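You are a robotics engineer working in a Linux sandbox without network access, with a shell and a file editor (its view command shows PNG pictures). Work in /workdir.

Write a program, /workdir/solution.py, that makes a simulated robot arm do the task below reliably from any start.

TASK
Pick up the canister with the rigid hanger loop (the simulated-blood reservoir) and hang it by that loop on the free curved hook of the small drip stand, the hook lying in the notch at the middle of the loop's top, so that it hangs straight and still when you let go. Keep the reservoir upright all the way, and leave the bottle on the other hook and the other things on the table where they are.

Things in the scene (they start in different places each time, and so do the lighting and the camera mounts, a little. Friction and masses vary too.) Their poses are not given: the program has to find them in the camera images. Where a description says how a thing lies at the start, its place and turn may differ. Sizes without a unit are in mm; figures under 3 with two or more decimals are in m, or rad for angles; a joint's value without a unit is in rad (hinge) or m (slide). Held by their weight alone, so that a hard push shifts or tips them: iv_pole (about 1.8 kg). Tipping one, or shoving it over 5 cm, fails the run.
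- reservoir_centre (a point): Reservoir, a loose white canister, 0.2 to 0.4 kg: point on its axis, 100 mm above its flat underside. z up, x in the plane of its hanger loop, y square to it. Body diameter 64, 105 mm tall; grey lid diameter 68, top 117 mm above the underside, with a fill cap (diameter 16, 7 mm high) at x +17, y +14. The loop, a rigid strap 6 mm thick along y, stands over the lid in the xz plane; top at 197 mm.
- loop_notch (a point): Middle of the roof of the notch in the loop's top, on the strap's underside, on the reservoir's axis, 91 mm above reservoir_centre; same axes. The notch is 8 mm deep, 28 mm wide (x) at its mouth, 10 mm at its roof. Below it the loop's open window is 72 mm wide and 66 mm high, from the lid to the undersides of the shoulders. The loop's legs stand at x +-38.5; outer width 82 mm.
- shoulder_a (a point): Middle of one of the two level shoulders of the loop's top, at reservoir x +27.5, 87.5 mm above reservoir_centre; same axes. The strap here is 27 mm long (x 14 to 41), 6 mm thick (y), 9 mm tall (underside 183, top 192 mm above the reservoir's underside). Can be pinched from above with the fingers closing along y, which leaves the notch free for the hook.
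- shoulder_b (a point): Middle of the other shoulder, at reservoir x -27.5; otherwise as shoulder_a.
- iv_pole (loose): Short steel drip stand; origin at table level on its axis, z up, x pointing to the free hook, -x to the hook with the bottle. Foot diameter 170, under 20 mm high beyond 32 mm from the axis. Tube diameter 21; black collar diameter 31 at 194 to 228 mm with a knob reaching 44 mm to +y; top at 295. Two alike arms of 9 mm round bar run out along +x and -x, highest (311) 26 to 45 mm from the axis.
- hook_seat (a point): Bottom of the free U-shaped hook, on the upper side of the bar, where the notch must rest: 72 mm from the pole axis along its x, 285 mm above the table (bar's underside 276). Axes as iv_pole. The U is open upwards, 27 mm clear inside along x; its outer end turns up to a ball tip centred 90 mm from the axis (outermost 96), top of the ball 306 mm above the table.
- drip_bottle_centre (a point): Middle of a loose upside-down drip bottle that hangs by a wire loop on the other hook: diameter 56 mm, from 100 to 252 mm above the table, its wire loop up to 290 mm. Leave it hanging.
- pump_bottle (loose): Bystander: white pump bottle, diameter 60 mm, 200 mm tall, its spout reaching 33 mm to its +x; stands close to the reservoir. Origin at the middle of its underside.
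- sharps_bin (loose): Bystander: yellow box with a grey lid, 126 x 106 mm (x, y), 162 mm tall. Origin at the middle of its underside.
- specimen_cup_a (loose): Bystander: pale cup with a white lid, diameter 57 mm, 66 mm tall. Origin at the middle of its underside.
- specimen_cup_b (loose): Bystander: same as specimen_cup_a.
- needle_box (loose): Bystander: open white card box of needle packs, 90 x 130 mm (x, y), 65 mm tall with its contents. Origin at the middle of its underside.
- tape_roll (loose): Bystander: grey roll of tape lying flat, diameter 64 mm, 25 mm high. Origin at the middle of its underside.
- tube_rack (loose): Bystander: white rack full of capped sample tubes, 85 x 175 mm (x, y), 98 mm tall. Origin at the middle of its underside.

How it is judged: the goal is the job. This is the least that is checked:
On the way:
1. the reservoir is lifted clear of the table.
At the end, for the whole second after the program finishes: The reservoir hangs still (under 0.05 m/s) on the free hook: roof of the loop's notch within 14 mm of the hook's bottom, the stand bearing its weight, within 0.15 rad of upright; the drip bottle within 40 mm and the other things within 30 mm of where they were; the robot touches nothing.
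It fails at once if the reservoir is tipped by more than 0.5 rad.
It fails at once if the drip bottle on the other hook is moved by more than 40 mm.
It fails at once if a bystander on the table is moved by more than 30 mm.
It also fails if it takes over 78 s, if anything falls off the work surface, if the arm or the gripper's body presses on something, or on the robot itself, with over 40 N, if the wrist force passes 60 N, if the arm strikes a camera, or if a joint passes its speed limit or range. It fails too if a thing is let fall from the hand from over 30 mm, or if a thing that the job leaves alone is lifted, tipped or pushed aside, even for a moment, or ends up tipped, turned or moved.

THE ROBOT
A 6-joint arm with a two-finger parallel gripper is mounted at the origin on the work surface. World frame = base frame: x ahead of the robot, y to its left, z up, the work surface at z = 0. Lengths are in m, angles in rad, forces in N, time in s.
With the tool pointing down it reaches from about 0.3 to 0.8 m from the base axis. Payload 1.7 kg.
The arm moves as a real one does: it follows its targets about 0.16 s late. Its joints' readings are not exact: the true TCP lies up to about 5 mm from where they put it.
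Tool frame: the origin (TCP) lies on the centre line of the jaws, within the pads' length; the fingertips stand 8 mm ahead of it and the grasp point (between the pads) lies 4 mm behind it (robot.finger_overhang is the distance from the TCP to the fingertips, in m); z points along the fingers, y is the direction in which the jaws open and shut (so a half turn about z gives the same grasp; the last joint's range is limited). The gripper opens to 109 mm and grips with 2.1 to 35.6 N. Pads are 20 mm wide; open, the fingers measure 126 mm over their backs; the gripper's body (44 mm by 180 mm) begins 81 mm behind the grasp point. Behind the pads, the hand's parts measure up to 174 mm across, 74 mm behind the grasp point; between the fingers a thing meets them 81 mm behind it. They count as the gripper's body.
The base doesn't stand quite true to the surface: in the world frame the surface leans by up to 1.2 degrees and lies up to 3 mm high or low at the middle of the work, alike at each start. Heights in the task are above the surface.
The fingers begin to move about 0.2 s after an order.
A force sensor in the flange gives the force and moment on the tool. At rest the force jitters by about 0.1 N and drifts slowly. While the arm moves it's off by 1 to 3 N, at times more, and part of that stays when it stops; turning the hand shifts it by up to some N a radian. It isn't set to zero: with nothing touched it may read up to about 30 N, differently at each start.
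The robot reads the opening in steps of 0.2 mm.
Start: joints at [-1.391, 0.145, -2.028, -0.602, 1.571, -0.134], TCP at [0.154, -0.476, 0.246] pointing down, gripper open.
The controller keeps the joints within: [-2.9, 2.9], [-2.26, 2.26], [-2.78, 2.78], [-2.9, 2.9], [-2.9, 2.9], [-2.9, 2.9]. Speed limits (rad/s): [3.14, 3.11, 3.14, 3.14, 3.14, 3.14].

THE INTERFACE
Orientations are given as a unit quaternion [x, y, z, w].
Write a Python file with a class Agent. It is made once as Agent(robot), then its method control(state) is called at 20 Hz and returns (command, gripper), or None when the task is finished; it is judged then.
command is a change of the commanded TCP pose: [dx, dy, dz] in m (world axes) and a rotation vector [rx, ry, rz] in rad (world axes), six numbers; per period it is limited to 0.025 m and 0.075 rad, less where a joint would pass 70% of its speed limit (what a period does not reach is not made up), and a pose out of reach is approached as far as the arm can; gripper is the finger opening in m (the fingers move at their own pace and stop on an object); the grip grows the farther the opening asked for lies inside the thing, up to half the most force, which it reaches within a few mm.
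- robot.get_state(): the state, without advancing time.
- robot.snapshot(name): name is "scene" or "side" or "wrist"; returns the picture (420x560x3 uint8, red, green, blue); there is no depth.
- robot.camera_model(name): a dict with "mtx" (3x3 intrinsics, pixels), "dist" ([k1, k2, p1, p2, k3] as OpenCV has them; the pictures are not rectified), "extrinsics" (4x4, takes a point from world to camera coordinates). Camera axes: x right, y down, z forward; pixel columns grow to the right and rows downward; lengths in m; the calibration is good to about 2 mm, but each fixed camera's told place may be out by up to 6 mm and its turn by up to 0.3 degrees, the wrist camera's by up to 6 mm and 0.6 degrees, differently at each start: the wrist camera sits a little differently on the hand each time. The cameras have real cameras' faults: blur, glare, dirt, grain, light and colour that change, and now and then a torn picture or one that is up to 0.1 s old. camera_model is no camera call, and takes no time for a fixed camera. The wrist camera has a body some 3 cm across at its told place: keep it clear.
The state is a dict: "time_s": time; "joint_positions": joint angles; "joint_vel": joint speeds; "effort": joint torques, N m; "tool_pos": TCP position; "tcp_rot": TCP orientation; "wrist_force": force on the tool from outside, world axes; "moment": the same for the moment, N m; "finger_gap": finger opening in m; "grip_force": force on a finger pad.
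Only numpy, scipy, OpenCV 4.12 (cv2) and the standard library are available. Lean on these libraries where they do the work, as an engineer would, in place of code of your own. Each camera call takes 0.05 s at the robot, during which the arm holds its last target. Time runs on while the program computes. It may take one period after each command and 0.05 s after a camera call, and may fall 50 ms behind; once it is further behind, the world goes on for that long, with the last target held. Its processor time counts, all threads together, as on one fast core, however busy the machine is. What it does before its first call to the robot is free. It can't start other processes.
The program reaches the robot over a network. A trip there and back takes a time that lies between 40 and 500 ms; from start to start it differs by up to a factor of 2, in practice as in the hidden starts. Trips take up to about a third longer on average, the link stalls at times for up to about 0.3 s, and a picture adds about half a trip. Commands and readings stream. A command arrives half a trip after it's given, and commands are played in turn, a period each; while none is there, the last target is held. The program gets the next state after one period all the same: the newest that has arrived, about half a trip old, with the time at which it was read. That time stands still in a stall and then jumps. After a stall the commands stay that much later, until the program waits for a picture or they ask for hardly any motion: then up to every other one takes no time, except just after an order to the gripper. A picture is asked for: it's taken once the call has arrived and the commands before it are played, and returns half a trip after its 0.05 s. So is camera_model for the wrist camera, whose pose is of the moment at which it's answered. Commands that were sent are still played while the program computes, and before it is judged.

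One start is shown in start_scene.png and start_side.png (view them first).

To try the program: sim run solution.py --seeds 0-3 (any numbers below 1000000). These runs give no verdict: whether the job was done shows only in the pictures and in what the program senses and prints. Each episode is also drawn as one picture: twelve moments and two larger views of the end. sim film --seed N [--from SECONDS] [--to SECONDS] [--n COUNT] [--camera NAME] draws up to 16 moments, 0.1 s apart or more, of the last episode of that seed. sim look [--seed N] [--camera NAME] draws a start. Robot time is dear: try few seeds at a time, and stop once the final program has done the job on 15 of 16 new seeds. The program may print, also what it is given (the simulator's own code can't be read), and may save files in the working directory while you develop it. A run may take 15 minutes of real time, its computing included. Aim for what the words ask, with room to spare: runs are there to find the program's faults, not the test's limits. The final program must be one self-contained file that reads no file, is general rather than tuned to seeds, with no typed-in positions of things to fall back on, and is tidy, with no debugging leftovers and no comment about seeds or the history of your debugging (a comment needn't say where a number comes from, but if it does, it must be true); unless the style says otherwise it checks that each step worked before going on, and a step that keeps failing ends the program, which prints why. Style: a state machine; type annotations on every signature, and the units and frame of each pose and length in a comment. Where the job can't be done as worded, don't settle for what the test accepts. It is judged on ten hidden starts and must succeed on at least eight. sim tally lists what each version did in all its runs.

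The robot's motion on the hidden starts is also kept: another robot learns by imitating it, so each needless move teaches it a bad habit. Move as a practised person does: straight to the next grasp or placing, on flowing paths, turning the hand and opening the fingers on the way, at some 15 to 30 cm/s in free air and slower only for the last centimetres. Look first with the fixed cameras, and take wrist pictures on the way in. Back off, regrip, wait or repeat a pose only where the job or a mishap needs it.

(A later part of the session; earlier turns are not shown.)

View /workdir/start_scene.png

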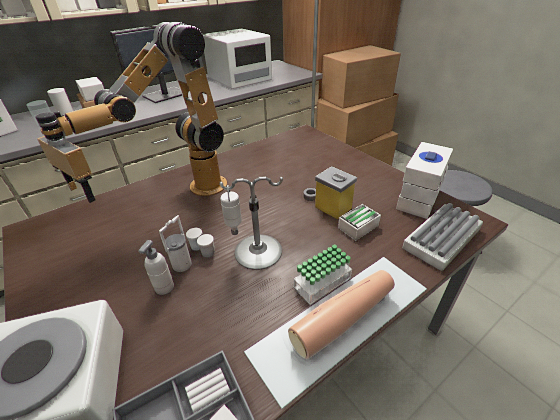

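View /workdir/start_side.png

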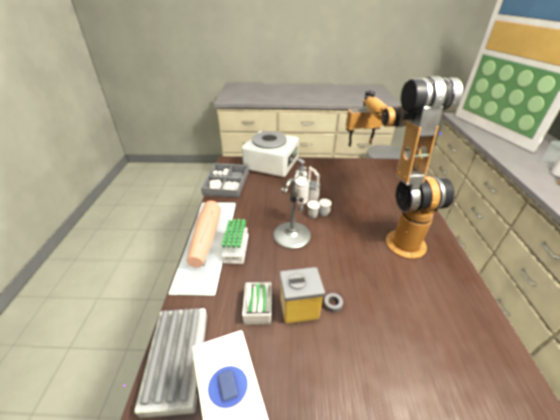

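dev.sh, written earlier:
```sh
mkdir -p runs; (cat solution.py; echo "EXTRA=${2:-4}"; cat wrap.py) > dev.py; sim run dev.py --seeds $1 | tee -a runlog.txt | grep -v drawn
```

```bash
cd /workdir && awk 'length>100' solution.py; wc -l solution.py; md5sum solution.py; cat solution.py | sed -n 1,560p
```

```bash
cd /workdir && sed -n 561,1200p solution.py; cat dev.sh
```

```text
1109 solution.py
3bee38f8ee15f5a9f9df309b1cf90a5e  solution.py
"""Hang the reservoir by its loop on the free hook of the drip stand.

The fixed cameras find things roughly and the wrist camera finds them exactly, both by
matching outlines of known shape to the edges in the pictures. The loop is pinched by one
shoulder, threaded over the hook's tip and lowered until the hook takes the weight.

Units are m, rad, N and s unless a name or comment says otherwise. A pose is a 4x4 matrix
that takes points from a thing's own frame to the table frame, unless its comment names
another frame. The table frame is the world frame levelled to the work surface.
"""
from __future__ import annotations

from collections.abc import Callable, Generator, Sequence
from dataclasses import dataclass
from enum import Enum, auto
from functools import cached_property
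from typing import Any

import cv2
import numpy as np
from scipy.interpolate import BSpline
from scipy.ndimage import uniform_filter1d
from scipy.optimize import differential_evolution, least_squares
from scipy.spatial import KDTree
from scipy.spatial.transform import Rotation

cv2.setNumThreads(1)

Array = np.ndarray
Vector = Sequence[float] | Array
Command = tuple[Array, float]

# ---------------------------------------------------------------- geometry


def rigid(shift: Vector = (0, 0, 0), turn: Vector = (0, 0, 0)) -> Array:
    """Pose from a translation (m) and a rotation vector (rad)."""
    pose = np.eye(4)
    pose[:3, :3] = Rotation.from_rotvec(np.array(turn, float)).as_matrix()
    pose[:3, 3] = shift
    return pose


def apply(pose: Array, points: Vector) -> Array:
    """Points (m) taken through a pose."""
    return np.asarray(points) @ pose[:3, :3].T + pose[:3, 3]


def nudged(pose: Array, pivot: Array, change: Array) -> Array:
    """The pose shifted (change[:3], m) and turned (change[3:], rad) about a pivot, in own axes."""
    return pose @ rigid(pivot + change[:3], change[3:]) @ rigid(-pivot)


def standing(place: Vector, yaw: float) -> Array:
    """Pose of a thing that stands on the table at place (x, y in m, table frame)."""
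    return rigid((place[0], place[1], 0), (0, 0, yaw))


def heading(pose: Array) -> float:
    """Direction of the pose's x axis about the vertical, rad."""
    return float(np.arctan2(pose[1, 0], pose[0, 0]))


def wrap(angle: float) -> float:
    """The angle brought into -pi..pi."""
    return (angle + np.pi) % (2 * np.pi) - np.pi


def span(half: float, step: float) -> Array:
    """Even steps from -half to half."""
    count = round(half / step)
    return np.arange(-count, count + 1) * step


def grid(*axes: Vector) -> Array:
    """Every combination of the axes' values, one per row."""
    return np.stack(np.meshgrid(*axes, indexing="ij"), -1).reshape(-1, len(axes))


# ---------------------------------------------------------------- the cell and the job

PERIOD = 0.05  # s
# Table frame in the world frame: the surface's fixed lean, measured with the wrist camera.
TABLE = rigid((0, 0, 0.008), (0.010, 0.015, 0))
REACH = (0.33, 0.76)  # m from the base axis, for paths of the TCP
WRIST_OFFSET = 0.065  # m that the TCP lies to the side of the arm's plane
WRIST_TURN = 2.6  # rad that plans may ask of the last joint

NOTCH = np.array([0, 0, 0.191])  # m, reservoir frame (origin in the middle of its underside)
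SHOULDER = np.array([-0.0265, 0, 0.1875])  # m, reservoir frame: where the pads pinch
BESIDE = (0.075, 0.135)  # m between the axes of the reservoir and the pump bottle
SEAT = np.array([0.072, 0, 0.285])  # m, stand frame
HALF_TURN = rigid(turn=(0, 0, np.pi))
HANG_TURNS = (np.pi / 2, -np.pi / 2)  # rad, headings of the hanging reservoir in the stand frame
# TCP in the reservoir frame: fingers down, the notch on the wrist camera's side of them.
GRASP = rigid(SHOULDER - (0, 0, 0.004), (np.pi, 0, 0))

LOOK_HEIGHT = 0.06  # m above the grasp, where the loop is photographed
GATE_DISTANCES = (0.138, 0.128, 0.118)  # m from the stand's axis, where threading may begin
THREAD_HEIGHT = 0.042  # m of the notch above the seat while the hook's tip passes the window
HOVER_HEIGHT = 0.026  # m of the notch above the seat, past the tip
RETREAT_HEIGHT = 0.07  # m the hand rises after letting go
OPEN_GAP, RELEASE_GAP = 0.044, 0.030  # m between the pads
STRAP_GAP = (0.003, 0.010)  # m between pads that hold the strap

TURN_SPEED = 1.0  # rad/s
CLEARANCE = 0.035  # m that paths try to keep from things
TOUCH_SPEED = 0.0035  # m/s while the hand feels for the seat
TOUCH_RANGE = 0.004  # m above the seat from which it does
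TOUCH_LEAD = 0.0017  # m that the target may then lie below the hand
TOUCH_FORCE = 1.3  # N that tell that the hook bears
SEAT_TOLERANCE = 0.008  # m between the notch and the seat that still count as seated
MAX_LEAN, MAX_SWAY = 0.07, 0.05  # rad: the hanging reservoir's tilt, and the range it sways over
MAX_TRIES = 3


@dataclass(frozen=True)
class Pace:
    """Limits of a move."""

    speed: float  # m/s
    accel: float  # m/s^2
    bump: float  # N of sudden change in the wrist force that stop it


FREE, LADEN, CLOSE = Pace(0.29, 0.7, 12.0), Pace(0.23, 0.5, 12.0), Pace(0.12, 0.45, 5.0)


def upright(notch: Array, yaw: float) -> Array:
    """Pose of the upright reservoir with its notch at a point (m, table frame)."""
    return rigid(notch, (0, 0, yaw)) @ rigid(-NOTCH)


# ---------------------------------------------------------------- outlines
# An outline has one row per edge sample: a point (m) and the edge's unit direction there.


def line(start: Vector, end: Vector, count: int) -> Array:
    """Outline of a straight edge."""
    along = np.subtract(end, start)
    points = start + (np.arange(count)[:, None] + 0.5) / count * along
    return np.c_[points, np.tile(along / np.linalg.norm(along), (count, 1))]


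def chain(corners: Vector, step: float) -> Array:
    """Outline of joined straight edges, sampled about every step (m)."""
    corners = np.asarray(corners)
    return np.vstack([line(a, b, max(2, round(np.linalg.norm(b - a) / step)))
                      for a, b in zip(corners, corners[1:])])


def ring(radius: float, z: float, count: int, arc_deg: Vector = (-180, 180)) -> Array:
    """Outline of a level arc about the z axis."""
    angle = np.radians(arc_deg[0] + (arc_deg[1] - arc_deg[0]) * (np.arange(count) + 0.5) / count)
    cos, sin = np.cos(angle), np.sin(angle)
    return np.c_[radius * cos, radius * sin, np.full(count, z), -sin, cos, np.zeros(count)]


def flanks(radius: float, low: float, high: float, count: int) -> Array:
    """Both sides of an upright cylinder seen from +x."""
    return np.vstack([line((0, y, low), (0, y, high), count) for y in (-radius, radius)])


def bar(axis: Array, radius: float, eye: Array) -> Array:
    """Both sides of a round bar, given the outline of its axis, seen from the eye (same frame)."""
    side = np.cross(axis[..., 3:], axis[..., :3] - eye)
    side *= radius / (np.linalg.norm(side, axis=-1, keepdims=True) + 1e-9)
    shift = np.concatenate([side, np.zeros_like(side)], -1)
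    return np.concatenate([axis + shift, axis - shift], -2)


def moved(pose: Array, outline: Array) -> Array:
    """The outline taken through a pose."""
    return np.c_[apply(pose, outline[:, :3]), outline[:, 3:] @ pose[:3, :3].T]


def placed(outline: Array, places: Array, yaws: Array) -> Array:
    """One copy of the outline per place (x, y in m, table frame) and yaw."""
    x, y, z, dx, dy, dz = outline.astype(np.float32).T
    cos, sin = np.float32([np.cos(yaws), np.sin(yaws)])[..., None]
    px, py = np.float32(places).reshape(-1, 2).T[..., None]
    return np.stack(np.broadcast_arrays(cos * x - sin * y + px, sin * x + cos * y + py, z,
                                        cos * dx - sin * dy, sin * dx + cos * dy, dz), -1)


# Round bodies as the fixed cameras see them: m, own frame turned with +x to the camera.
CANISTER = np.vstack([ring(0.034, 0.117, 14), ring(0.034, 0.105, 6, (-70, 70)),
                      flanks(0.032, 0.005, 0.105, 6), ring(0.032, 0, 6, (-80, 80))])
POLE = np.vstack([ring(0.085, 0.004, 24), flanks(0.0105, 0.05, 0.19, 6),
                  flanks(0.0155, 0.196, 0.226, 2)])
DRIP_BOTTLE = np.vstack([flanks(0.028, 0.15, 0.245, 7), ring(0.027, 0.252, 6, (90, 270)),
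                         ring(0.028, 0.14, 4, (-70, 70)), flanks(0.010, 0.10, 0.12, 1)])
PUMP_BOTTLE = np.vstack([flanks(0.030, 0.005, 0.122, 7), ring(0.029, 0, 6, (-80, 80)),
                         ring(0.027, 0.132, 3, (90, 140)), ring(0.027, 0.132, 3, (220, 270)),
                         ring(0.014, 0.147, 5, (-80, 80)), flanks(0.014, 0.152, 0.170, 3),
                         flanks(0.005, 0.178, 0.190, 1)])
# Centre lines of the loop (m, reservoir frame) and of the free arm (m, stand frame).
LOOP = chain([(-0.0385, 0, 0.122), (-0.0385, 0, 0.189), (0.0385, 0, 0.189), (0.0385, 0, 0.122)],
             0.012)
LOOP_TOP = line((-0.041, 0, 0.191), (0.041, 0, 0.191), 8)
ARM = np.array([(12, 0, 300.5), (26, 0, 306), (45, 0, 305.5), (54, 0, 299), (58, 0, 289.5),
                (63.5, 0, 284), (72, 0, 280.5), (81, 0, 283), (88, 0, 291), (90, 0, 300)]) / 1000
BOTH_ARMS = np.vstack([chain(ARM * (side, 1, 1), 0.015) for side in (1, -1)])
# Rim of the sharps bin's lid: m, its own frame.
BIN_LID = chain([(0.063 * x, 0.053 * y, 0.160)
                 for x, y in ((1, 1), (-1, 1), (-1, -1), (1, -1), (1, 1))], 0.018)


def finger_outline(gap: float) -> Array:
    """Edges of both fingers that the wrist camera sees: m, tool frame."""
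    edges_mm = ([(10, 3.1, 8), (10, 8.3, 8), (10, 8.6, -21), (10, 14.4, -42.1), (10, 12.9, -59.3)],
                [(10.3, 0, 8.2), (-10.3, 0, 8.2), (-10.3, 0, -21.6)],
                [(-10.3, 2.6, -21.6), (10.3, 2.6, -21.6)])
    return np.vstack([chain((np.array(edge) / 1000 + (0, gap / 2, 0)) * (1, side, 1), 0.0025)
                      for edge in edges_mm for side in (1, -1)])


def reservoir_outline(eye: Array) -> Array:
    """The lid and the loop's top seen from above: m, reservoir frame, as is the eye."""
    parts = [ring(0.0336, 0.116, 22, (start, start + 130)) for start in (25, 205)]
    for side in (1, -1):
        y, z = 0.0035 * side, 0.185 if eye[1] * side > 0.003 else 0.190
        parts += [line((0.015, y, z), (0.036, y, z), 9), line((-0.015, y, z), (-0.036, y, z), 9),
                  line((-0.005, y, z + 0.005), (0.005, y, z + 0.005), 4),
                  line((0.042 * side, -0.0018, 0.191), (0.042 * side, 0.0018, 0.191), 6)]
    return np.vstack(parts)


def held_outline(eye: Array) -> Array:
    """The reservoir's outline less the shoulder that the fingers hide."""
    outline = reservoir_outline(eye)
    return outline[(outline[:, 0] > -0.01) | (outline[:, 2] < 0.15)]


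def loop_top_outline(eye: Array) -> Array:
    """The reservoir's outline less the lid."""
    outline = reservoir_outline(eye)
    return outline[outline[:, 2] > 0.15]


def stand_outline(eye: Array) -> Array:
    """The stand seen from above, less what the held reservoir hides: m, stand frame, as the eye."""
    to_eye = (eye - ARM[-1]) / np.linalg.norm(eye - ARM[-1])
    facing_eye = Rotation.align_vectors([to_eye], [(0, 0, 1)])[0].as_rotvec()
    bearing = np.degrees(np.arctan2(eye[1], eye[0]))
    foot = ring(0.084, 0.003, 34, (50, 310))
    boss = ring(0.0313, 0.021, 18, (bearing - 130, bearing + 130))
    collar = [ring(0.0147, 0.194, 12, (bearing - 70, bearing + 70)),
              bar(line((0, 0, 0.197), (0, 0, 0.225), 5), 0.015, eye)]
    knob = [bar(line((0, 0.036, 0.2105), (0, 0.042, 0.2105), 6), 0.0103, eye),
            line((-0.006, 0.047, 0.2105), (0.006, 0.047, 0.2105), 5)]
    tube = bar(line((0, 0, 0.06), (0, 0, 0.16), 8), 0.0115, eye)
    arms = [bar(chain(part, 0.0035), 0.0047, eye) for part in (ARM[:8], ARM[:3] * (-1, 1, 1))]
    ball = moved(rigid(ARM[-1], facing_eye), ring(0.0062, 0, 14, (-120, 120)))
    return np.vstack([foot, boss, *collar, *knob, tube, *arms, ball])


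# ---------------------------------------------------------------- pictures


def sample(image: Array, pixels: Array) -> Array:
    """The image's values at the pixels (..., n, 2); zero outside it."""
    rows = np.ascontiguousarray(pixels, np.float32).reshape(-1, pixels.shape[-2], 2)
    values = cv2.remap(image, rows, None, cv2.INTER_LINEAR)
    return values.reshape(pixels.shape[:-1] + image.shape[2:])


def without_glints(image: Array) -> Array:
    """The picture with the narrow highlights of polished steel taken out."""
    disc = cv2.getStructuringElement(cv2.MORPH_ELLIPSE, (13, 13))
    return cv2.morphologyEx(cv2.GaussianBlur(image, (0, 0), 1.0), cv2.MORPH_OPEN, disc)


class View:
    """A rectified picture with its camera's pose and its field of edge directions."""

    def __init__(self, image: Array, model: dict[str, Any], pose: Array) -> None:
        self.pose = pose
        matrix = np.asarray(model["mtx"], float)
        self.projection = matrix @ np.linalg.inv(pose)[:3]
        rectified = cv2.undistort(image, matrix, np.asarray(model["dist"], float))
        self.image = cv2.GaussianBlur(rectified.astype(np.float32), (0, 0), 0.7)
        red, green, blue = cv2.split(np.log(self.image + 0.35 * float(np.median(image[::4])) + 4))
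        self.light = (red + green + blue) / 3
        channels = (self.light, 1.5 * cv2.GaussianBlur(blue - red, (0, 0), 1.0))
        slopes = [(cv2.Sobel(c, -1, 1, 0) / 8, cv2.Sobel(c, -1, 0, 1) / 8) for c in channels]
        xx, yy, xy = (sum(s[i] * s[j] for s in slopes) for i, j in ((0, 0), (1, 1), (0, 1)))
        scale = xx + yy + 0.03 ** 2 + 2 * np.median((xx + yy)[::4])
        # Twice the edge's angle as a vector: length near 1 on any clear edge, light or dark.
        self.directions = cv2.merge([(yy - xx) / scale, -2 * xy / scale])
        self.blurred: dict[float, Array] = {}

    def eye(self, pose: Array) -> Array:
        """The camera's place in the frame of a thing at the pose, m."""
        return apply(np.linalg.inv(pose), self.pose[:3, 3])

    def project(self, points: Array) -> Array:
        """Pixels of points (m)."""
        scaled = apply(self.projection.astype(points.dtype), points)
        return scaled[..., :2] / np.maximum(scaled[..., 2:], 1e-3)

    def trace(self, outline: Array) -> tuple[Array, Array]:
        """Pixels of an outline's samples, and its unit directions in the picture."""
        pixels = self.project(outline[..., :3])
        along = self.project(outline[..., :3] + 1e-3 * outline[..., 3:]) - pixels
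        return pixels, along / (np.hypot(along[..., :1], along[..., 1:]) + 1e-9)

    def support(self, outlines: Array, blur_px: float, screens: Vector = ()) -> Array:
        """How well the picture's edges run along each outline, -1 to 1.

        Samples behind the screens (posts, table frame) count as faint evidence whatever is seen.
        """
        if blur_px not in self.blurred:
            self.blurred[blur_px] = cv2.GaussianBlur(self.directions, (0, 0), blur_px)
        pixels, along = self.trace(outlines)
        seen, dx, dy = sample(self.blurred[blur_px], pixels), along[..., 0], along[..., 1]
        score = seen[..., 0] * (dx * dx - dy * dy) + seen[..., 1] * 2 * dx * dy
        for screen in screens:
            score[self.hidden(outlines[..., :3], screen)] = 0.2
        return score.mean(-1)

    def brightness(self, outlines: Array) -> Array:
        """How much each outline lies on a thin bright line, 0 to 1."""
        return sample(self.ridges, self.project(outlines[..., :3])).mean(-1)

    @cached_property
    def ridges(self) -> Array:
        """How much brighter each pixel is than its close surroundings, 0 to 1."""
        above = cv2.morphologyEx(self.light, cv2.MORPH_TOPHAT, np.ones((5, 5)))
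        return cv2.GaussianBlur(above / (above + 0.15), (0, 0), 0.6)

    def hidden(self, points: Array, post: Vector) -> Array:
        """Which points (m, table frame) the post hides from the camera."""
        x, y, radius, bottom, top = post
        ray, offset = self.pose[:3, 3] - points, points - (x, y, 0)
        share = -(offset * ray)[..., :2].sum(-1) / (ray[..., :2] ** 2).sum(-1)
        px, py, pz = np.moveaxis(offset + share[..., None] * ray, -1, 0)
        return ((share > 0) & (np.hypot(px, py) < radius + 0.004)
                & (pz > bottom - 0.015) & (pz < top + 0.015))

    def round_support(self, outline: Array, places: Array, blur_px: float,
                      screens: Vector = ()) -> Array:
        """Support for a round body at each place (x, y in m, table frame)."""
        facing = np.arctan2(*(self.pose[:2, 3] - places).T[::-1])
        return self.support(placed(outline, places, facing), blur_px, screens)

    def bar_support(self, axis: Array, place: Array, yaws: Array) -> Array:
        """Support for a thing made of thin bars at one place, for each yaw."""
        return self.support(bar(placed(axis, place, yaws), 0.0047, self.pose[:3, 3]), 0.6)

    def nearest_edges(self, outline: Array, reach_px: float) -> tuple[Array, Array, Array]:
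        """For each sample: the pixel of the best edge across it, its normal, and a 0..1 weight."""
        pixels, along = self.trace(outline)
        normals = along[:, ::-1] * (1, -1)
        offsets = span(reach_px + 1.5, 0.5)
        across = pixels[:, None] + offsets[:, None] * normals[:, None]
        profile = sum(sample(self.image, across + k * along[:, None]) for k in (-1.5, 0, 1.5)) / 3
        slope = profile[:, 2:] - profile[:, :-2]
        strength = np.sqrt(slope.mean(2) ** 2 + 4 * slope.var(2))
        before, here, after = strength[:, :-2], strength[:, 1:-1], strength[:, 2:]
        offsets = offsets[2:-2]
        is_peak = (here >= before) & (here > after)
        best = (np.sqrt(here) * is_peak * np.exp(-0.8 * (offsets / reach_px) ** 2)).argmax(1)
        a, b, c = (s[np.arange(len(best)), best] for s in (before, here, after))
        shift = offsets[best] + np.clip(0.25 * (a - c) / np.minimum(a - 2 * b + c, -1e-6), -1, 1)
        limit = np.array(self.image.shape[1::-1]) - reach_px - 3
        usable = is_peak.any(1) & ((pixels > reach_px + 3) & (pixels < limit)).all(1)
        return pixels + shift[:, None] * normals, normals, usable * b ** 2 / (b ** 2 + 4)


# ---------------------------------------------------------------- rough poses


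def peaks(places: Array, score: Array, count: int, apart: float) -> list[Array]:
    """Up to `count` places (x, y in m) of high score that lie `apart` (m) from each other."""
    found = []
    while len(places) and len(found) < count:
        found.append(places[score.argmax()])
        far = np.linalg.norm(places - found[-1], axis=1) > apart
        places, score = places[far], score[far]
    return found


def around(centre: Vector, near: float, far: float, step: float) -> Array:
    """A grid of places (x, y in m) between two distances from the centre."""
    offsets = grid(span(far, step), span(far, step))
    distance = np.linalg.norm(offsets, axis=1)
    return centre + offsets[(distance >= near) & (distance <= far)]


def workspace(step: float) -> Array:
    """A grid of the places (x, y in m, table frame) ahead of the robot that it can reach."""
    places = around((0, 0), 0.3, 0.8, step)
    return places[places[:, 0] > 0.2]


def likely_places(views: list[View], outline: Array, places: Array, count: int) -> list[Array]:
    """Those of the places (x, y in m, table frame) where a round body fits best.

    Each camera's support is the best among a place's neighbours, as the cameras disagree a little.
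    """
    neighbours = KDTree(places).query(places, 9)[1]
    score = sum(view.round_support(outline, places, 1.0)[neighbours].max(1) for view in views)
    return peaks(places, score[neighbours].mean(1), count, 0.04)


def best_spot(view: View, outline: Array, place: Array) -> Array:
    """Where this camera, with its own error, sees a body near the place (m, table frame)."""
    near = place + grid(span(0.008, 0.002), span(0.008, 0.002))
    return near[view.round_support(outline, near, 0.6).argmax()][None]


def find_stand(views: list[View]) -> tuple[Array, float]:
    """Rough pose of the stand and its support; the drip bottle tells which hook is free."""
    yaws, found = span(np.pi, np.radians(3)), []
    for place in likely_places(views, POLE, workspace(0.008), 3):
        spots = [best_spot(view, POLE, place) for view in views]
        hooks = SEAT[0] * np.c_[np.cos(yaws), np.sin(yaws)]
        score = np.mean([view.round_support(POLE, spot, 0.6) / 2
                         + view.round_support(DRIP_BOTTLE, spot - hooks, 1.0) / 4
                         + view.bar_support(BOTH_ARMS, spot, yaws) / 4
                         for view, spot in zip(views, spots)], 0)
        found.append((standing(np.mean(spots, (0, 1)), yaws[score.argmax()]), float(score.max())))
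    return max(found, key=lambda item: item[1])


def pump_support(views: list[View], reservoir: Array, stand: Array) -> tuple[Array, Array]:
    """Places beside the reservoir (x, y in m, table frame) and the pump bottle's support there."""
    places = around(reservoir[:2, 3], *BESIDE, 0.006)
    screens = np.vstack([posts_at(reservoir, CANISTER_POST), posts_at(stand, DRIP_POST)])
    return places, sum(view.round_support(PUMP_BOTTLE, places, 1.0, screens) for view in views)


def find_pumps(views: list[View], reservoir: Array, stand: Array) -> Array:
    """Posts (table frame) at the pump bottle's place, and at the next best if that is a rival."""
    places, score = pump_support(views, reservoir, stand)
    likely = score >= score.max() - 0.15
    return np.vstack([posts_at(standing(place, 0), PUMP_POST)
                      for place in peaks(places[likely], score[likely], 2, 0.04)])


def find_reservoirs(views: list[View], stand: Array, sharps_bin: Array) -> list[Array]:
    """Rough poses that the reservoir may have, best first.

    The pump bottle beside it resembles it and may hide it, so each is also sought from the
    other, and they are judged as a pair.
    """
    def screens(pump: Array) -> Array:
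        return np.vstack([posts_at(standing(pump, 0), PUMP_BODY_POST), posts_at(stand, DRIP_POST)])

    free = workspace(0.007)
    for thing in (stand, sharps_bin):
        free = free[np.linalg.norm(free - thing[:2, 3], axis=1) > 0.11]
    starts = likely_places(views, CANISTER, free, 3)
    for pump in likely_places(views, PUMP_BOTTLE, free, 2):
        places = around(pump, *BESIDE, 0.006)
        body = sum(view.round_support(CANISTER, places, 1.0, screens(pump)) for view in views)
        loop = np.max([sum(view.brightness(placed(LOOP_TOP, places, np.array([yaw])))
                           for view in views) for yaw in np.arange(0, np.pi, 0.2)], 0)
        starts += peaks(places, body + loop, 2, 0.025)

    yaws, found = np.radians(np.arange(0, 180, 5)), []
    for place in starts:
        spots = [best_spot(view, CANISTER, place) for view in views]
        loop = sum(view.bar_support(LOOP, spot, yaws)
                   + view.brightness(placed(LOOP_TOP, spot, yaws))
                   for view, spot in zip(views, spots))
        pose = standing(np.mean(spots, (0, 1)), yaws[loop.argmax()])
        places, pump = pump_support(views, pose, stand)
        body = sum(view.round_support(CANISTER, spot, 0.6, screens(places[pump.argmax()]))[0]
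                   for view, spot in zip(views, spots))
        found.append((body + 0.6 * loop.max() + pump.max(), pose))
    found.sort(key=lambda item: -item[0])
    return [pose for _, pose in found]


def find_bin(views: list[View]) -> Array:
    """Pose of the sharps bin: its yellow walls give the place, its lid the turn."""
    places = workspace(0.015)
    inside = np.c_[grid((-0.03, 0, 0.03), (-0.03, 0, 0.03), (0.02, 0.06)), np.zeros((18, 3))]
    points = placed(inside, places, np.zeros(len(places)))[..., :3]
    score = np.zeros(len(places))
    for view in views:
        red, green, blue = np.moveaxis(sample(view.image, view.project(points)), -1, 0)
        yellow = np.minimum(red, green) - blue - np.abs(red - green)
        score += np.clip(yellow / (green + 10), 0, 0.3).mean(1)
    poses = grid(span(0.04, 0.005), span(0.04, 0.005), np.arange(0, np.pi, 0.15))
    poses[:, :2] += places[score.argmax()]
    lids = placed(BIN_LID, poses[:, :2], poses[:, 2])
    best = poses[sum(view.support(lids, 1.5) for view in views).argmax()]
    return standing(best[:2], best[2])


# ---------------------------------------------------------------- exact poses


@dataclass
class Fit:
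    """A fitted pose, and the share of the outline that lies on edges."""

    pose: Array
    quality: float


def fit_pose(views: list[View], outline: Callable[[Array], Array], guess: Array, pivot: Array,
             search: Array, spread: Vector, reaches_px: Vector) -> Fit:
    """Fit an outline to the views' edges.

    `search` lists the changes of the guess to start from and `spread` is how far the guess may
    be out; both are shifts (m) and turns (rad) about the pivot, in the thing's own frame.
    """
    spread = np.asarray(spread)
    coarse = outline(views[-1].eye(guess))[::2].astype(np.float32)
    turns = np.float32(guess[:3, :3] @ Rotation.from_rotvec(search[:, 3:]).as_matrix()).mT
    origins = np.float32(apply(guess, pivot + search[:, :3]))[:, None]
    tried = np.concatenate([(coarse[:, :3] - np.float32(pivot)) @ turns + origins,
                            coarse[:, 3:] @ turns], -1)
    change = search[sum(view.support(tried, 2.0) for view in views).argmax()]

    def misses(scaled: Array, matches: list[tuple], reach_px: float) -> Array:
        """Distances to the edges, with far ones discounted, and the change from the guess."""
        pose = nudged(guess, pivot, scaled * spread)
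        off = np.concatenate([((view.project(apply(pose, points)) - pixels) * normals).sum(1)
                              * weights / (0.3 * reach_px)
                              for view, points, pixels, normals, weights in matches])
        return np.r_[np.sign(off) * np.sqrt(np.log1p(off ** 2)), scaled]

    for reach_px in reaches_px:
        pose, matches = nudged(guess, pivot, change), []
        for view in views:
            shape = outline(view.eye(pose))
            matches.append((view, shape[:, :3], *view.nearest_edges(moved(pose, shape), reach_px)))
        result = least_squares(misses, change / spread, args=(matches, reach_px), max_nfev=6)
        change = result.x * spread
    weights = np.concatenate([match[-1] for match in matches])
    on_edge = (weights > 0.2) & (np.expm1(result.fun[:-6] ** 2) < (1.6 * weights) ** 2)
    return Fit(nudged(guess, pivot, change), float(on_edge.mean()))


def fit_mount(view: View, gap: float) -> Fit:
    """True pose of the wrist camera in the tool frame, from a view posed as told in that frame."""
    search = grid(span(0.008, 0.001), span(0.008, 0.001), span(0.006, 0.003), [0], [0], [0])
    fit = fit_pose([view], lambda eye: finger_outline(gap), np.eye(4), view.pose[:3, 3], search,
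                   [0.005] * 3 + [0.005] * 3, (3, 2, 2))
    return Fit(np.linalg.inv(fit.pose) @ view.pose, fit.quality)


def fit_reservoir(view: View, guess: Array, shift_range: float, yaw_range: float) -> Fit:
    """Pose of the standing reservoir seen from above."""
    shifts = span(shift_range, 0.003)
    search = grid(shifts, shifts, [0], [0], [0], span(yaw_range, 0.07))
    return fit_pose([view], reservoir_outline, guess, NOTCH, search,
                    (0.03, 0.03, 0.003, 0.005, 0.005, 1.0), (5, 3, 2, 2))


def seek_reservoir(view: View, near: Array) -> Fit:
    """Pose of the standing reservoir anywhere around a place (x, y in m, table frame)."""
    places = around(near, 0, 0.15, 0.003)
    lids = peaks(places, view.round_support(ring(0.0336, 0.116, 32), places, 1.5), 4, 0.03)
    return max((fit_reservoir(view, standing(lid, 0), 0.006, np.pi / 2) for lid in lids),
```

```text
               key=lambda fit: fit.quality)


def fit_held(view: View, guess: Array, pivot: Array) -> Fit:
    """Pose of the reservoir in the fingers (tool frame); it may have swivelled about the pivot."""
    search = grid(span(0.003, 0.0015), [0], [0], [0], span(0.27, 0.015), [0])
    return fit_pose([view], held_outline, guess, pivot, search,
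                    (0.003, 0.002, 0.0002, 0.03, 0.3, 0.05), (4, 3, 2))


def fit_hanging(view: View, guess: Array) -> Fit:
    """Pose of the reservoir on the hook: first the loop's top, then how the lid swings under it."""
    shifts = span(0.008, 0.001)
    top = fit_pose([view], loop_top_outline, guess, NOTCH,
                   grid(shifts, shifts, [0], [0], [0], span(0.35, 0.05)),
                   (0.02, 0.02, 0.002, 0.001, 0.001, 0.5), (3,))
    tilts = grid(span(0.002, 0.002), [0], [0], span(0.12, 0.015), span(0.21, 0.015), [0])
    return fit_pose([view], reservoir_outline, top.pose, NOTCH, tilts,
                    (0.003, 0.002, 0.002, 0.1, 0.2, 0.03), (3, 2))


def fit_stand(views: list[View], guess: Array, shift_range: float, yaw_range: float) -> Fit:
    """Pose of the stand seen from above; a poor fit is tried again over twice the ranges."""
    fits = []
    for scale in (1, 2):
        shifts = scale * span(shift_range, 0.002)
        search = grid(shifts, shifts, [0], [0], [0], scale * span(yaw_range, 0.03))
        fits.append(fit_pose(views, stand_outline, guess, ARM[1], search,
                             (0.03, 0.03, 0.0007, 0.003, 0.003, 0.3), (5, 4, 3, 3)))
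        if fits[-1].quality > 0.5:
            break
    return max(fits, key=lambda fit: fit.quality)


# ---------------------------------------------------------------- paths
# Solids are sets of upright posts, one per row: x, y, radius, bottom, top (m).

# In a frame at the TCP with z up and x as the tool's: the hand, and the reservoir held in it.
HAND_POSTS = np.array([(0, 0, 0.032, -0.008, 0.08), (0.07, 0, 0.025, 0.13, 0.25)]
                      + [(0, y, 0.03, 0.07, 0.25) for y in (-0.065, 0, 0.065)])
LOAD_POSTS = np.array([(-SHOULDER[0], 0, 0.035, -0.184, -0.06)]
                      + [(x - SHOULDER[0], 0, 0.006, -0.08, 0.014) for x in span(0.038, 0.019)])
# In the stand's frame: tube with knob, drip bottle and free hook; then the bottle's body alone.
STAND_POSTS = np.array([(0, 0, 0.045, 0, 0.311), (-0.072, 0, 0.03, 0.10, 0.311)]
                       + [(x, 0, 0.008, 0.276, 0.311) for x in (0.056, 0.072, 0.088)])
DRIP_POST = np.array([(-0.072, 0, 0.028, 0.14, 0.252)])
# In their own frames: the reservoir's body, and the pump bottle with and without its head.
CANISTER_POST = np.array([(0, 0, 0.034, 0, 0.117)])
PUMP_POST = np.array([(0, 0, 0.036, 0, 0.2)])
PUMP_BODY_POST = np.array([(0, 0, 0.03, 0, 0.135)])
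# In the sharps bin's frame.
BIN_POSTS = np.array([(0, 0, 0.06, 0, 0.162)]
                     + [(x, y, 0.03, 0, 0.162) for x in (-0.041, 0.041) for y in (-0.031, 0.031)])


def posts_at(pose: Array, posts: Array) -> Array:
    """The posts of a thing that stands at the pose, in the table frame."""
    return np.c_[posts[:, :2] @ pose[:2, :2].T + pose[:2, 3], posts[:, 2:]]


def clearance(points: Array, yaws: Array, body: Array, obstacles: Array) -> Array:
    """Least distance (m) from the body to the obstacles at each TCP point and hand heading."""
    points, body, obstacles = np.float32(points), np.float32(body), np.float32(obstacles)
    cos, sin = np.float32([np.cos(yaws), np.sin(yaws)])[..., None]
    x = (points[..., :1] + cos * body[:, 0] - sin * body[:, 1])[..., None] - obstacles[:, 0]
    y = (points[..., 1:2] + sin * body[:, 0] + cos * body[:, 1])[..., None] - obstacles[:, 1]
    z = points[..., 2, None, None]
    beside = np.sqrt(x * x + y * y) - body[:, 2:3] - obstacles[:, 2]
    over = z + (body[:, 3:4] - obstacles[:, 4])
    under = (obstacles[:, 3] - body[:, 4:]) - z
    # The lid is meant to pass close under the hook, so room overhead counts for more.
    return np.maximum(beside, np.maximum(over, 2.5 * under)).min((-1, -2))


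def spline_basis(size: int, count: int = 160) -> Array:
    """Matrix that takes `size` control points to `count` points on the smooth curve they span."""
    degree = min(3, size - 1)
    knots = np.r_[[0] * degree, np.linspace(0, 1, size - degree + 1), [1] * degree]
    return BSpline.design_matrix(np.linspace(0, 1, count), knots, degree).toarray()


def turn_share(count: int, begin: float = 0.0, end: float = 1.0) -> Array:
    """Share of a turn made at each point of a path; it runs between two shares of the path."""
    share = np.clip((np.linspace(0, 1, count) - begin) / (end - begin), 0, 1)
    return share * share * (3 - 2 * share)


def plan_path(head: list[Array], goal: Array, yaws: Vector, turning: Vector, body: Array,
              obstacles: Array) -> Array | None:
    """A short, smooth, clear curve of the TCP (m, table frame) that begins along `head`, if any.

    The hand's heading goes from yaws[0] to yaws[1] over the `turning` part of the path.
    A path that begins with a lift arrives level.
    """
    count, chord = 56, goal - head[-1]
    side = np.array([-chord[1], chord[0], 0]) / (np.hypot(*chord[:2]) + 1e-6)
    ahead = np.cross(side, (0, 0, 1))
    straight = np.array(head + [head[-1] + share * chord for share in (1 / 3, 2 / 3, 1)])
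    raised = slice(-4, -2) if len(head) > 1 else slice(-3, -1)
    basis = spline_basis(len(straight), count)
    headings = yaws[0] + (yaws[1] - yaws[0]) * turn_share(count, *turning)
    ends = np.array([head[0], goal])
    room_at_ends = clearance(ends, np.array(yaws), body, obstacles)

    def controls(shapes: Array) -> Array:
        """Control points for each shape: two moved aside, two moved ahead and two raised (m)."""
        points = np.tile(straight, (len(shapes), 1, 1))
        points[:, -3:-1] += shapes[:, 0:2, None] * side + shapes[:, 2:4, None] * ahead
        points[:, raised, 2] += np.maximum(shapes[:, 4:], 0)
        return points

    def shortfall(paths: Array) -> Array:
        """How far each point falls short of the room wanted, or lies out of reach (m)."""
        from_ends = np.linalg.norm(paths[..., None, :2] - ends[:, :2], axis=-1)
        wanted = np.minimum((room_at_ends + 0.2 * from_ends).min(-1), CLEARANCE)
        radius = np.hypot(paths[..., 0], paths[..., 1])
        return (np.maximum(wanted - clearance(paths, headings, body, obstacles), 0)
                + np.abs(radius - np.clip(radius, *REACH)))

    def cost(shapes: Array) -> Array:
        points = controls(shapes.T)
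        paths = basis @ points
        length = np.linalg.norm(np.diff(paths, axis=1), axis=2).sum(1)
        bending = (np.diff(points, 2, axis=1) ** 2).sum((1, 2))
        return length + bending + 900 * (shortfall(paths) ** 2).sum(1)

    asides = span(0.3, 0.1)
    shapes = grid(asides, asides, (-0.1, 0.03), (0, 0.12), (0, 0.17))[:, [0, 1, 2, 3, 4, 4]]
    first = shapes[np.argsort(cost(shapes.T))[:36]]
    first[1:] += np.random.default_rng(0).normal(0, 0.02, first[1:].shape)
    best = differential_evolution(cost, [(-0.4, 0.4)] * 4 + [(-0.05, 0.25)] * 2, init=first, rng=0,
                                  maxiter=40, tol=0.002, polish=False, vectorized=True,
                                  updating="deferred")
    points = controls(best.x[None])[0]
    if shortfall(basis @ points).max() > CLEARANCE:
        return None
    return spline_basis(len(straight)) @ points


def schedule(points: Array, angles: Array, pace: Pace) -> Array:
    """Fractional path index for each period, from rest to rest within the speed limits."""
    steps, speed, accel = np.diff(points, axis=0), pace.speed, pace.accel
    length = np.linalg.norm(steps, axis=1) + 1e-9
    bend = np.linalg.norm(np.gradient(steps / length[:, None], axis=0), axis=1) / length
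    length = np.hypot(length, np.diff(angles) * speed / TURN_SPEED)
    limit = np.minimum(speed ** 2, accel / (bend + 1e-6))
    squared = np.r_[0, np.minimum(limit[1:], limit[:-1]), 0]
    gain = 2 * accel * np.r_[0, np.cumsum(length)]
    squared = np.minimum(np.minimum.accumulate(squared - gain) + gain,
                         np.minimum.accumulate((squared + gain)[::-1])[::-1] - gain)
    speeds = np.sqrt(np.maximum(squared, 0))
    times = np.r_[0, np.cumsum(2 * length / (speeds[1:] + speeds[:-1] + 1e-9))]
    index = np.interp(np.arange(0, times[-1] + 2 * PERIOD, PERIOD), times, np.arange(len(times)))
    return uniform_filter1d(index, 3, mode="nearest")


def base_turn(place: Array) -> float:
    """The first joint's angle, roughly, with the TCP at the place (m, table frame)."""
    return float(np.arctan2(place[1], place[0]) - np.arcsin(WRIST_OFFSET / np.hypot(*place[:2])))


def hand_heading(yaw: float, place: Array) -> float:
    """The heading, give or take full turns, that the last joint can give the hand at the place."""
    return base_turn(place) + wrap(yaw - base_turn(place))


def turn_cost(start: float, yaw: float, place: Array) -> float:
    """The turn from start to yaw (rad); prohibitive if it nears the last joint's limit there."""
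    return abs(yaw - start) + 100 * (abs(yaw - base_turn(place)) > WRIST_TURN)


# ---------------------------------------------------------------- the state machine


class State(Enum):
    SURVEY = auto()
    APPROACH = auto()
    SIGHT_LOOP = auto()
    GRASP = auto()
    CARRY = auto()
    SIGHT_HOOK = auto()
    THREAD = auto()
    ALIGN = auto()
    SEAT = auto()
    RELEASE = auto()
    VERIFY = auto()
    REGRIP = auto()
    DONE = auto()
    FAILED = auto()


Step = Generator[Command, None, State]
Motion = Generator[Command, None, bool]


class Agent:
    """Each state is a generator that yields commands and returns the next state."""

    def __init__(self, robot: Any) -> None:
        self.robot = robot
        self.reading: dict[str, Any] = {}  # the newest state of the robot
        self.failures: dict[State, int] = {}
        self.state = State.SURVEY
        self.program = self.run()
        self.gap = 0.109  # m, the finger opening asked for
        self.target = np.eye(4)  # commanded pose of the TCP
        self.yaw = 0.0  # rad, the commanded heading of the hand, not wrapped
        self.lens: dict[str, Any] = {}  # the wrist camera's model
        self.mount = np.eye(4)  # wrist camera in the tool frame
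        self.fixed_views: list[View] = []
        self.stand_views: list[View] = []
        self.candidates: list[Array] = []  # rough poses that the reservoir may have
        self.reservoir = np.eye(4)  # its pose when last seen out of the hand
        self.held = np.linalg.inv(GRASP)  # its pose in the tool frame
        self.pivot = SHOULDER  # m, reservoir frame: the point whose place in the hand is known
        self.stand = np.eye(4)  # pose of the drip stand
        self.bin = np.eye(4)  # pose of the sharps bin
        self.pumps = np.empty((0, 5))  # posts where the pump bottle may stand, table frame
        self.hang_turn = 0.0  # rad, the hanging reservoir's heading in the stand's frame

    def control(self, state: dict[str, Any]) -> Command | None:
        self.reading = state
        return next(self.program, None)

    def run(self) -> Generator[Command, None, None]:
        steps: dict[State, Callable[[], Step]] = {
            State.SURVEY: self.survey, State.APPROACH: self.approach,
            State.SIGHT_LOOP: self.sight_loop, State.GRASP: self.grasp, State.CARRY: self.carry,
            State.SIGHT_HOOK: self.sight_hook, State.THREAD: self.thread, State.ALIGN: self.align,
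            State.SEAT: self.seat, State.RELEASE: self.release, State.VERIFY: self.verify,
            State.REGRIP: self.regrip}
        self.target = self.tool()
        self.yaw = heading(self.target)
        while self.state in steps:
            self.state = yield from steps[self.state]()

    def retry(self, reason: str, resume: State) -> State:
        """Count a failure of the present state; resume as given, or give up if it keeps failing."""
        count = self.failures[self.state] = self.failures.get(self.state, 0) + 1
        if count < MAX_TRIES:
            print(f"{self.state.name}: {reason}; trying again")
            return resume
        return self.give_up(reason)

    def give_up(self, reason: str) -> State:
        print(f"Stopped in {self.state.name}: {reason}")
        return State.FAILED

    # ------------------------------------------------------------ sensing

    def tool(self) -> Array:
        """Pose of the TCP as read."""
        turn = Rotation.from_quat(self.reading["tcp_rot"]).as_rotvec()
        return np.linalg.inv(TABLE) @ rigid(self.reading["tool_pos"], turn)

    def gripping(self) -> bool:
        """Whether the pads press on something as thick as the strap."""
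        return (STRAP_GAP[0] < self.reading["finger_gap"] < STRAP_GAP[1]
                and self.reading["grip_force"] > 8)

    def fixed_view(self, name: str) -> View:
        """A new picture from a fixed camera."""
        model = self.robot.camera_model(name)
        return View(self.robot.snapshot(name), model, np.linalg.inv(model["extrinsics"] @ TABLE))

    def wrist_picture(self) -> Generator[Command, None, tuple[Array, Array]]:
        """A picture taken once the arm has caught up with its target, and the camera's pose."""
        yield from self.hold(0.3)
        image = self.robot.snapshot("wrist")
        self.reading = self.robot.get_state()
        return image, self.tool() @ self.mount

    def obstacles(self) -> Array:
        """Posts of the things too tall to carry the reservoir over at threading height."""
        return np.vstack([posts_at(self.stand, STAND_POSTS), posts_at(self.bin, BIN_POSTS),
                          self.pumps])

    # ------------------------------------------------------------ moving

    def command(self, pose: Array) -> Command:
        """The command that takes the TCP's target to the pose."""
        turn = Rotation.from_matrix(pose[:3, :3] @ self.target[:3, :3].T).as_rotvec()
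        shift = pose[:3, 3] - self.target[:3, 3]
        self.yaw += wrap(heading(pose) - self.yaw)
        self.target = pose
        return np.r_[TABLE[:3, :3] @ shift, TABLE[:3, :3] @ turn], self.gap

    def hold(self, seconds: float) -> Generator[Command, None, None]:
        """Keep the target where it is."""
        for _ in range(round(seconds / PERIOD)):
            yield self.command(self.target)

    def follow(self, points: Array, goal: Array, pace: Pace,
               yaw: float | None = None, turning: Vector = (0, 1)) -> Motion:
        """Move the TCP along the points to the goal pose; stop and return False on a bump.

        `yaw` is the goal's unwrapped heading, for turns that must go a given way round.
        """
        start = self.target[:3, :3]
        swing = wrap(heading(goal) - self.yaw) if yaw is None else yaw - self.yaw
        tilt = Rotation.from_matrix(start.T @ rigid(turn=(0, 0, -swing))[:3, :3]
                                    @ goal[:3, :3]).as_rotvec()
        shares = turn_share(len(points), *turning)
        knots, forces = np.arange(len(points)), []
        for index in schedule(points, shares * (abs(swing) + np.linalg.norm(tilt)), pace):
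            share = np.interp(index, knots, shares)
            point = [np.interp(index, knots, axis) for axis in points.T]
            pose = rigid(point, (0, 0, swing * share))
            pose[:3, :3] = pose[:3, :3] @ start @ Rotation.from_rotvec(tilt * share).as_matrix()
            yield self.command(pose)
            # The sensor's offset turns with the hand, so forces are compared in tool axes.
            forces.append(self.tool()[:3, :3].T @ self.reading["wrist_force"])
            if len(forces) > 6 and np.linalg.norm(
                    np.mean(forces[-2:], 0) - np.mean(forces[-14:-4], 0)) > pace.bump:
                return False
        return True

    def move(self, goal: Array, pace: Pace, via: Sequence[Array] = ()) -> Motion:
        """A short move to the goal pose, curving by the via points (m, table frame)."""
        points = spline_basis(len(via) + 2) @ [self.target[:3, 3], *via, goal[:3, 3]]
        return (yield from self.follow(points, goal, pace))

    def aimed(self, pose: Array) -> Array:
        """The target that brings the TCP's reading to the pose; the arm must be at rest."""
        aim = pose.copy()
        aim[:3, 3] += self.target[:3, 3] - self.tool()[:3, 3]
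        return aim

    def hanging(self, out: float, up: float) -> Array:
        """TCP pose holding the reservoir upright, its notch `out` and `up` (m) from the seat."""
        notch = apply(self.stand, SEAT + (out, 0, up))
        return upright(notch, heading(self.stand) + self.hang_turn) @ np.linalg.inv(self.held)

    def choose_grasp(self, reservoir: Array) -> tuple[Array, float]:
        """The reservoir's pose, turned for the handier shoulder, and the hand's heading for it."""
        seat = apply(self.stand, SEAT)
        at_hook = [hand_heading(heading(self.stand) + turn, seat) for turn in HANG_TURNS]
        options = []
        for pose in (reservoir, reservoir @ HALF_TURN):
            place = (pose @ GRASP)[:3, 3]
            yaw = hand_heading(heading(pose), place)
            room = clearance(place, np.array(yaw), HAND_POSTS, posts_at(self.stand, STAND_POSTS))
            cost = (turn_cost(self.yaw, yaw, place) + 200 * max(CLEARANCE - room, 0)
                    + 1.5 * min(turn_cost(yaw, later, seat) for later in at_hook))
            options.append((cost, pose, yaw))
        return min(options, key=lambda option: option[0])[1:]

    def choose_gate(self) -> tuple[Array, float]:
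        """The TCP pose in front of the hook and its heading: least turning, most room."""
        options = []
        for turn, distance in grid(HANG_TURNS, GATE_DISTANCES):
            self.hang_turn = turn
            gate = self.hanging(distance - SEAT[0], THREAD_HEIGHT)
            yaw = hand_heading(heading(gate), gate[:3, 3])
            room = clearance(gate[:3, 3], np.array(yaw), LOAD_POSTS, self.obstacles())
            cost = turn_cost(self.yaw, yaw, apply(self.stand, SEAT)) + 20 * max(CLEARANCE - room, 0)
            options.append((cost, turn, gate, yaw))
        _, self.hang_turn, gate, yaw = min(options, key=lambda option: option[0])
        return gate, yaw

    def pinch(self) -> Motion:
        """Come down over the reservoir's shoulder and pinch it; on failure, go back up."""
        above, opening = self.target, self.gap
        goal = self.aimed(upright(apply(self.reservoir, NOTCH), heading(self.reservoir)) @ GRASP)
        if (yield from self.move(goal, CLOSE, [goal[:3, 3] + (0, 0, z) for z in (0.04, 0.02)])):
            self.gap = 0.0
            for _ in range(round(2.0 / PERIOD)):
                yield from self.hold(PERIOD)
                if self.gripping():
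                    self.held = np.linalg.inv(GRASP)
                    return True
            self.gap = opening
            yield from self.hold(0.5)
        yield from self.move(above, LADEN)
        return False

    def measure(self, earlier: list[View], shift_range: float, yaw_range: float) -> Motion:
        """Update the stand's pose and the reservoir's in the fingers from a wrist picture."""
        image, camera = yield from self.wrist_picture()
        views = earlier + [View(without_glints(image), self.lens, camera)]
        held = fit_held(View(image, self.lens, self.mount), self.held, self.pivot)
        stand = fit_stand(views, self.stand, shift_range, yaw_range)
        if held.quality < 0.45 or stand.quality < 0.4:
            return False
        self.held, self.stand, self.stand_views = held.pose, stand.pose, views
        return True

    # ------------------------------------------------------------ states

    def survey(self) -> Step:
        """Calibrate the wrist camera on the open fingers and find things with the fixed cameras."""
        yield from self.hold(PERIOD)
        self.lens = self.robot.camera_model("wrist")
        told = np.linalg.inv(self.lens["extrinsics"] @ TABLE @ self.tool())
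        mount = fit_mount(View(self.robot.snapshot("wrist"), self.lens, told),
                          self.reading["finger_gap"])
        if mount.quality < 0.6:
            return self.retry("the wrist camera does not show the fingers clearly", State.SURVEY)
        self.mount = mount.pose
        self.fixed_views = [self.fixed_view("scene"), self.fixed_view("side")]
        self.stand, support = find_stand(self.fixed_views)
        if support < 0.25:
            return self.retry("the fixed cameras do not show the stand", State.SURVEY)
        self.bin = find_bin(self.fixed_views)
        self.candidates = find_reservoirs(self.fixed_views, self.stand, self.bin)
        return State.APPROACH

    def approach(self) -> Step:
        """Go to just above the loop, turning the hand and setting the fingers on the way."""
        self.reservoir, yaw = self.choose_grasp(self.candidates[0])
        self.pumps = find_pumps(self.fixed_views, self.reservoir, self.stand)
        goal = rigid((0, 0, LOOK_HEIGHT)) @ self.reservoir @ GRASP
        self.gap, turning = OPEN_GAP, (0, 0.9)
        points = plan_path([self.target[:3, 3]], goal[:3, 3], (self.yaw, yaw), turning,
                           HAND_POSTS, self.obstacles())
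        if points is None:
            return self.give_up("there is no clear way to the reservoir")
        if not (yield from self.follow(points, goal, FREE, yaw, turning)):
            return self.give_up("the hand met something on its way to the reservoir")
        return State.SIGHT_LOOP

    def sight_loop(self) -> Step:
        """Measure the reservoir's pose with the wrist camera."""
        place = self.reservoir[:2, 3]
        for _ in range(2):
            image, camera = yield from self.wrist_picture()
            view = View(image, self.lens, camera)
            fit = fit_reservoir(view, self.reservoir, 0.021, 0.28)
            if fit.quality < 0.8:
                fit = max(fit, seek_reservoir(view, place), key=lambda found: found.quality)
            if fit.quality > 0.6:
                break
        else:
            self.candidates.sort(key=lambda pose: np.linalg.norm(pose[:2, 3] - place) < 0.08)
            return self.retry("the loop is not in the picture", State.APPROACH)
        self.reservoir = self.candidates[0] = fit.pose
        if np.cos(heading(fit.pose) - self.yaw) < 0:
            self.reservoir = fit.pose @ HALF_TURN
        if (np.linalg.norm(fit.pose[:2, 3] - place) > 0.03
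                or abs(wrap(heading(self.reservoir) - self.yaw)) > 0.28):
            return self.retry("the loop is not where it seemed from afar", State.APPROACH)
        self.pumps = find_pumps(self.fixed_views + [view], self.reservoir, self.stand)
        return State.GRASP

    def grasp(self) -> Step:
        """Take hold of the standing reservoir."""
        if not (yield from self.pinch()):
            return self.retry("the fingers did not close on the strap", State.SIGHT_LOOP)
        return State.CARRY

    def carry(self) -> Step:
        """Lift the reservoir straight out from its neighbours and bring it in front of the hook."""
        gate, yaw = self.choose_gate()
        start, turning = self.target[:3, 3], (0.2, 0.95)
        head = [start, start + (0, 0, 0.07), np.r_[start[:2], gate[2, 3]]]
        points = plan_path(head, gate[:3, 3], (self.yaw, yaw), turning, LOAD_POSTS,
                           self.obstacles())
        if points is None:
            return self.give_up("there is no clear way to the hook")
        if not (yield from self.follow(points, gate, LADEN, yaw, turning)):
            return self.give_up("the reservoir met something on its way to the stand")
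        if not self.gripping():
            return self.give_up("the reservoir is no longer in the fingers")
        return State.SIGHT_HOOK

    def sight_hook(self) -> Step:
        """Measure the hook's pose, and how the reservoir sits in the fingers."""
        if not (yield from self.measure([], 0.02, 0.18)):
            return self.retry("the loop or the hook is not clear in the picture", State.SIGHT_HOOK)
        return State.THREAD

    def thread(self) -> Step:
        """Pass the loop over the hook's tip."""
        gate = self.target
        via = [self.aimed(self.hanging(out, THREAD_HEIGHT))[:3, 3] for out in (0.04, 0.012, 0)]
        if not (yield from self.move(self.aimed(self.hanging(0, HOVER_HEIGHT)), CLOSE, via)):
            yield from self.move(gate, LADEN)
            return self.retry("the loop struck the hook", State.SIGHT_HOOK)
        return State.ALIGN

    def align(self) -> Step:
        """Measure again with the notch right above the seat."""
        if not (yield from self.measure(self.stand_views[:1], 0.006, 0.06)):
            return self.retry("the loop or the hook is not clear in the picture", State.ALIGN)
        return State.SEAT

    def seat(self) -> Step:
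        """Lower the notch until the hook bears; pressing harder would tilt the loop in the pads."""
        hover, seat_height = self.target, self.hanging(0, 0)[2, 3]
        lead = TOUCH_LEAD + self.tool()[2, 3] - hover[2, 3]
        near = self.aimed(self.hanging(0, TOUCH_RANGE))
        forces = [self.reading["wrist_force"][2]] * 2
        if (yield from self.move(near, CLOSE, [near[:3, 3] + (0, 0, 0.008)])):
            for _ in range(round(5.0 / PERIOD)):
                height = self.tool()[2, 3]
                forces.append(self.reading["wrist_force"][2])
                bears = min(forces[-2:]) - np.median(forces[:-2]) > TOUCH_FORCE
                if bears and abs(height - seat_height) < SEAT_TOLERANCE:
                    return State.RELEASE
                if height < seat_height - SEAT_TOLERANCE:
                    break
                # The target never leads the arm by much, which bounds the force on a late reading.
                drop = np.clip(self.target[2, 3] - height + lead, 0, TOUCH_SPEED * PERIOD)
                yield self.command(rigid((0, 0, -drop)) @ self.target)
        yield from self.move(hover, LADEN)
        return self.retry("the hook did not take the weight at the seat's height", State.ALIGN)

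    def release(self) -> Step:
        """Let go and rise clear."""
        self.gap = RELEASE_GAP
        for _ in range(round(2.0 / PERIOD)):
            yield from self.hold(PERIOD)
            if self.reading["finger_gap"] > STRAP_GAP[1]:
                break
        else:
            return self.retry("the fingers did not open", State.RELEASE)
        if not (yield from self.move(rigid((0, 0, RETREAT_HEIGHT)) @ self.target, LADEN)):
            return self.give_up("the hand caught on something as it rose")
        return State.VERIFY

    def verify(self) -> Step:
        """See in three pictures that the reservoir hangs straight and still on the seat."""
        image, camera = yield from self.wrist_picture()
        images = [image] + [self.robot.snapshot("wrist") for _ in range(2)]
        expected = self.hanging(0, 0) @ self.held
        fits = [fit_hanging(View(image, self.lens, camera), expected) for image in images]
        poses = np.array([fit.pose for fit in fits if fit.quality > 0.5])
        if len(poses) < 2:
            return self.retry("the reservoir is not to be seen on the hook", State.VERIFY)
        notch = np.mean([apply(pose, NOTCH) for pose in poses], 0)
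        miss = np.linalg.norm(notch - apply(self.stand, SEAT))
        tilts = poses[:, :2, 2]
        lean, sway = np.linalg.norm(tilts, axis=1).max(), np.linalg.norm(np.ptp(tilts, 0))
        report = (f"notch {1000 * miss:.1f} mm from the seat, lean {lean:.3f} rad, "
                  f"sway {sway:.3f} rad")
        if miss > SEAT_TOLERANCE or lean > MAX_LEAN or sway > MAX_SWAY:
            self.reservoir = upright(notch, heading(poses[-1]))
            return self.retry(report, State.REGRIP)
        print(f"The reservoir hangs on the hook: {report}")
        return State.DONE

    def regrip(self) -> Step:
        """Catch a reservoir that swings or hangs askew, and raise it to be seated afresh."""
        if not (yield from self.pinch()):
            return self.retry("the fingers did not close on the strap", State.VERIFY)
        self.pivot = NOTCH
        if not (yield from self.move(rigid((0, 0, HOVER_HEIGHT)) @ self.target, LADEN)):
            return self.give_up("the loop caught on the hook")
        return State.ALIGN
mkdir -p runs; (cat solution.py; echo "EXTRA=${2:-0};INJECT=${3:-0}"; cat wrap.py) > dev.py; sim run dev.py --seeds $1 | tee -a runlog.txt | grep -v drawn
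```

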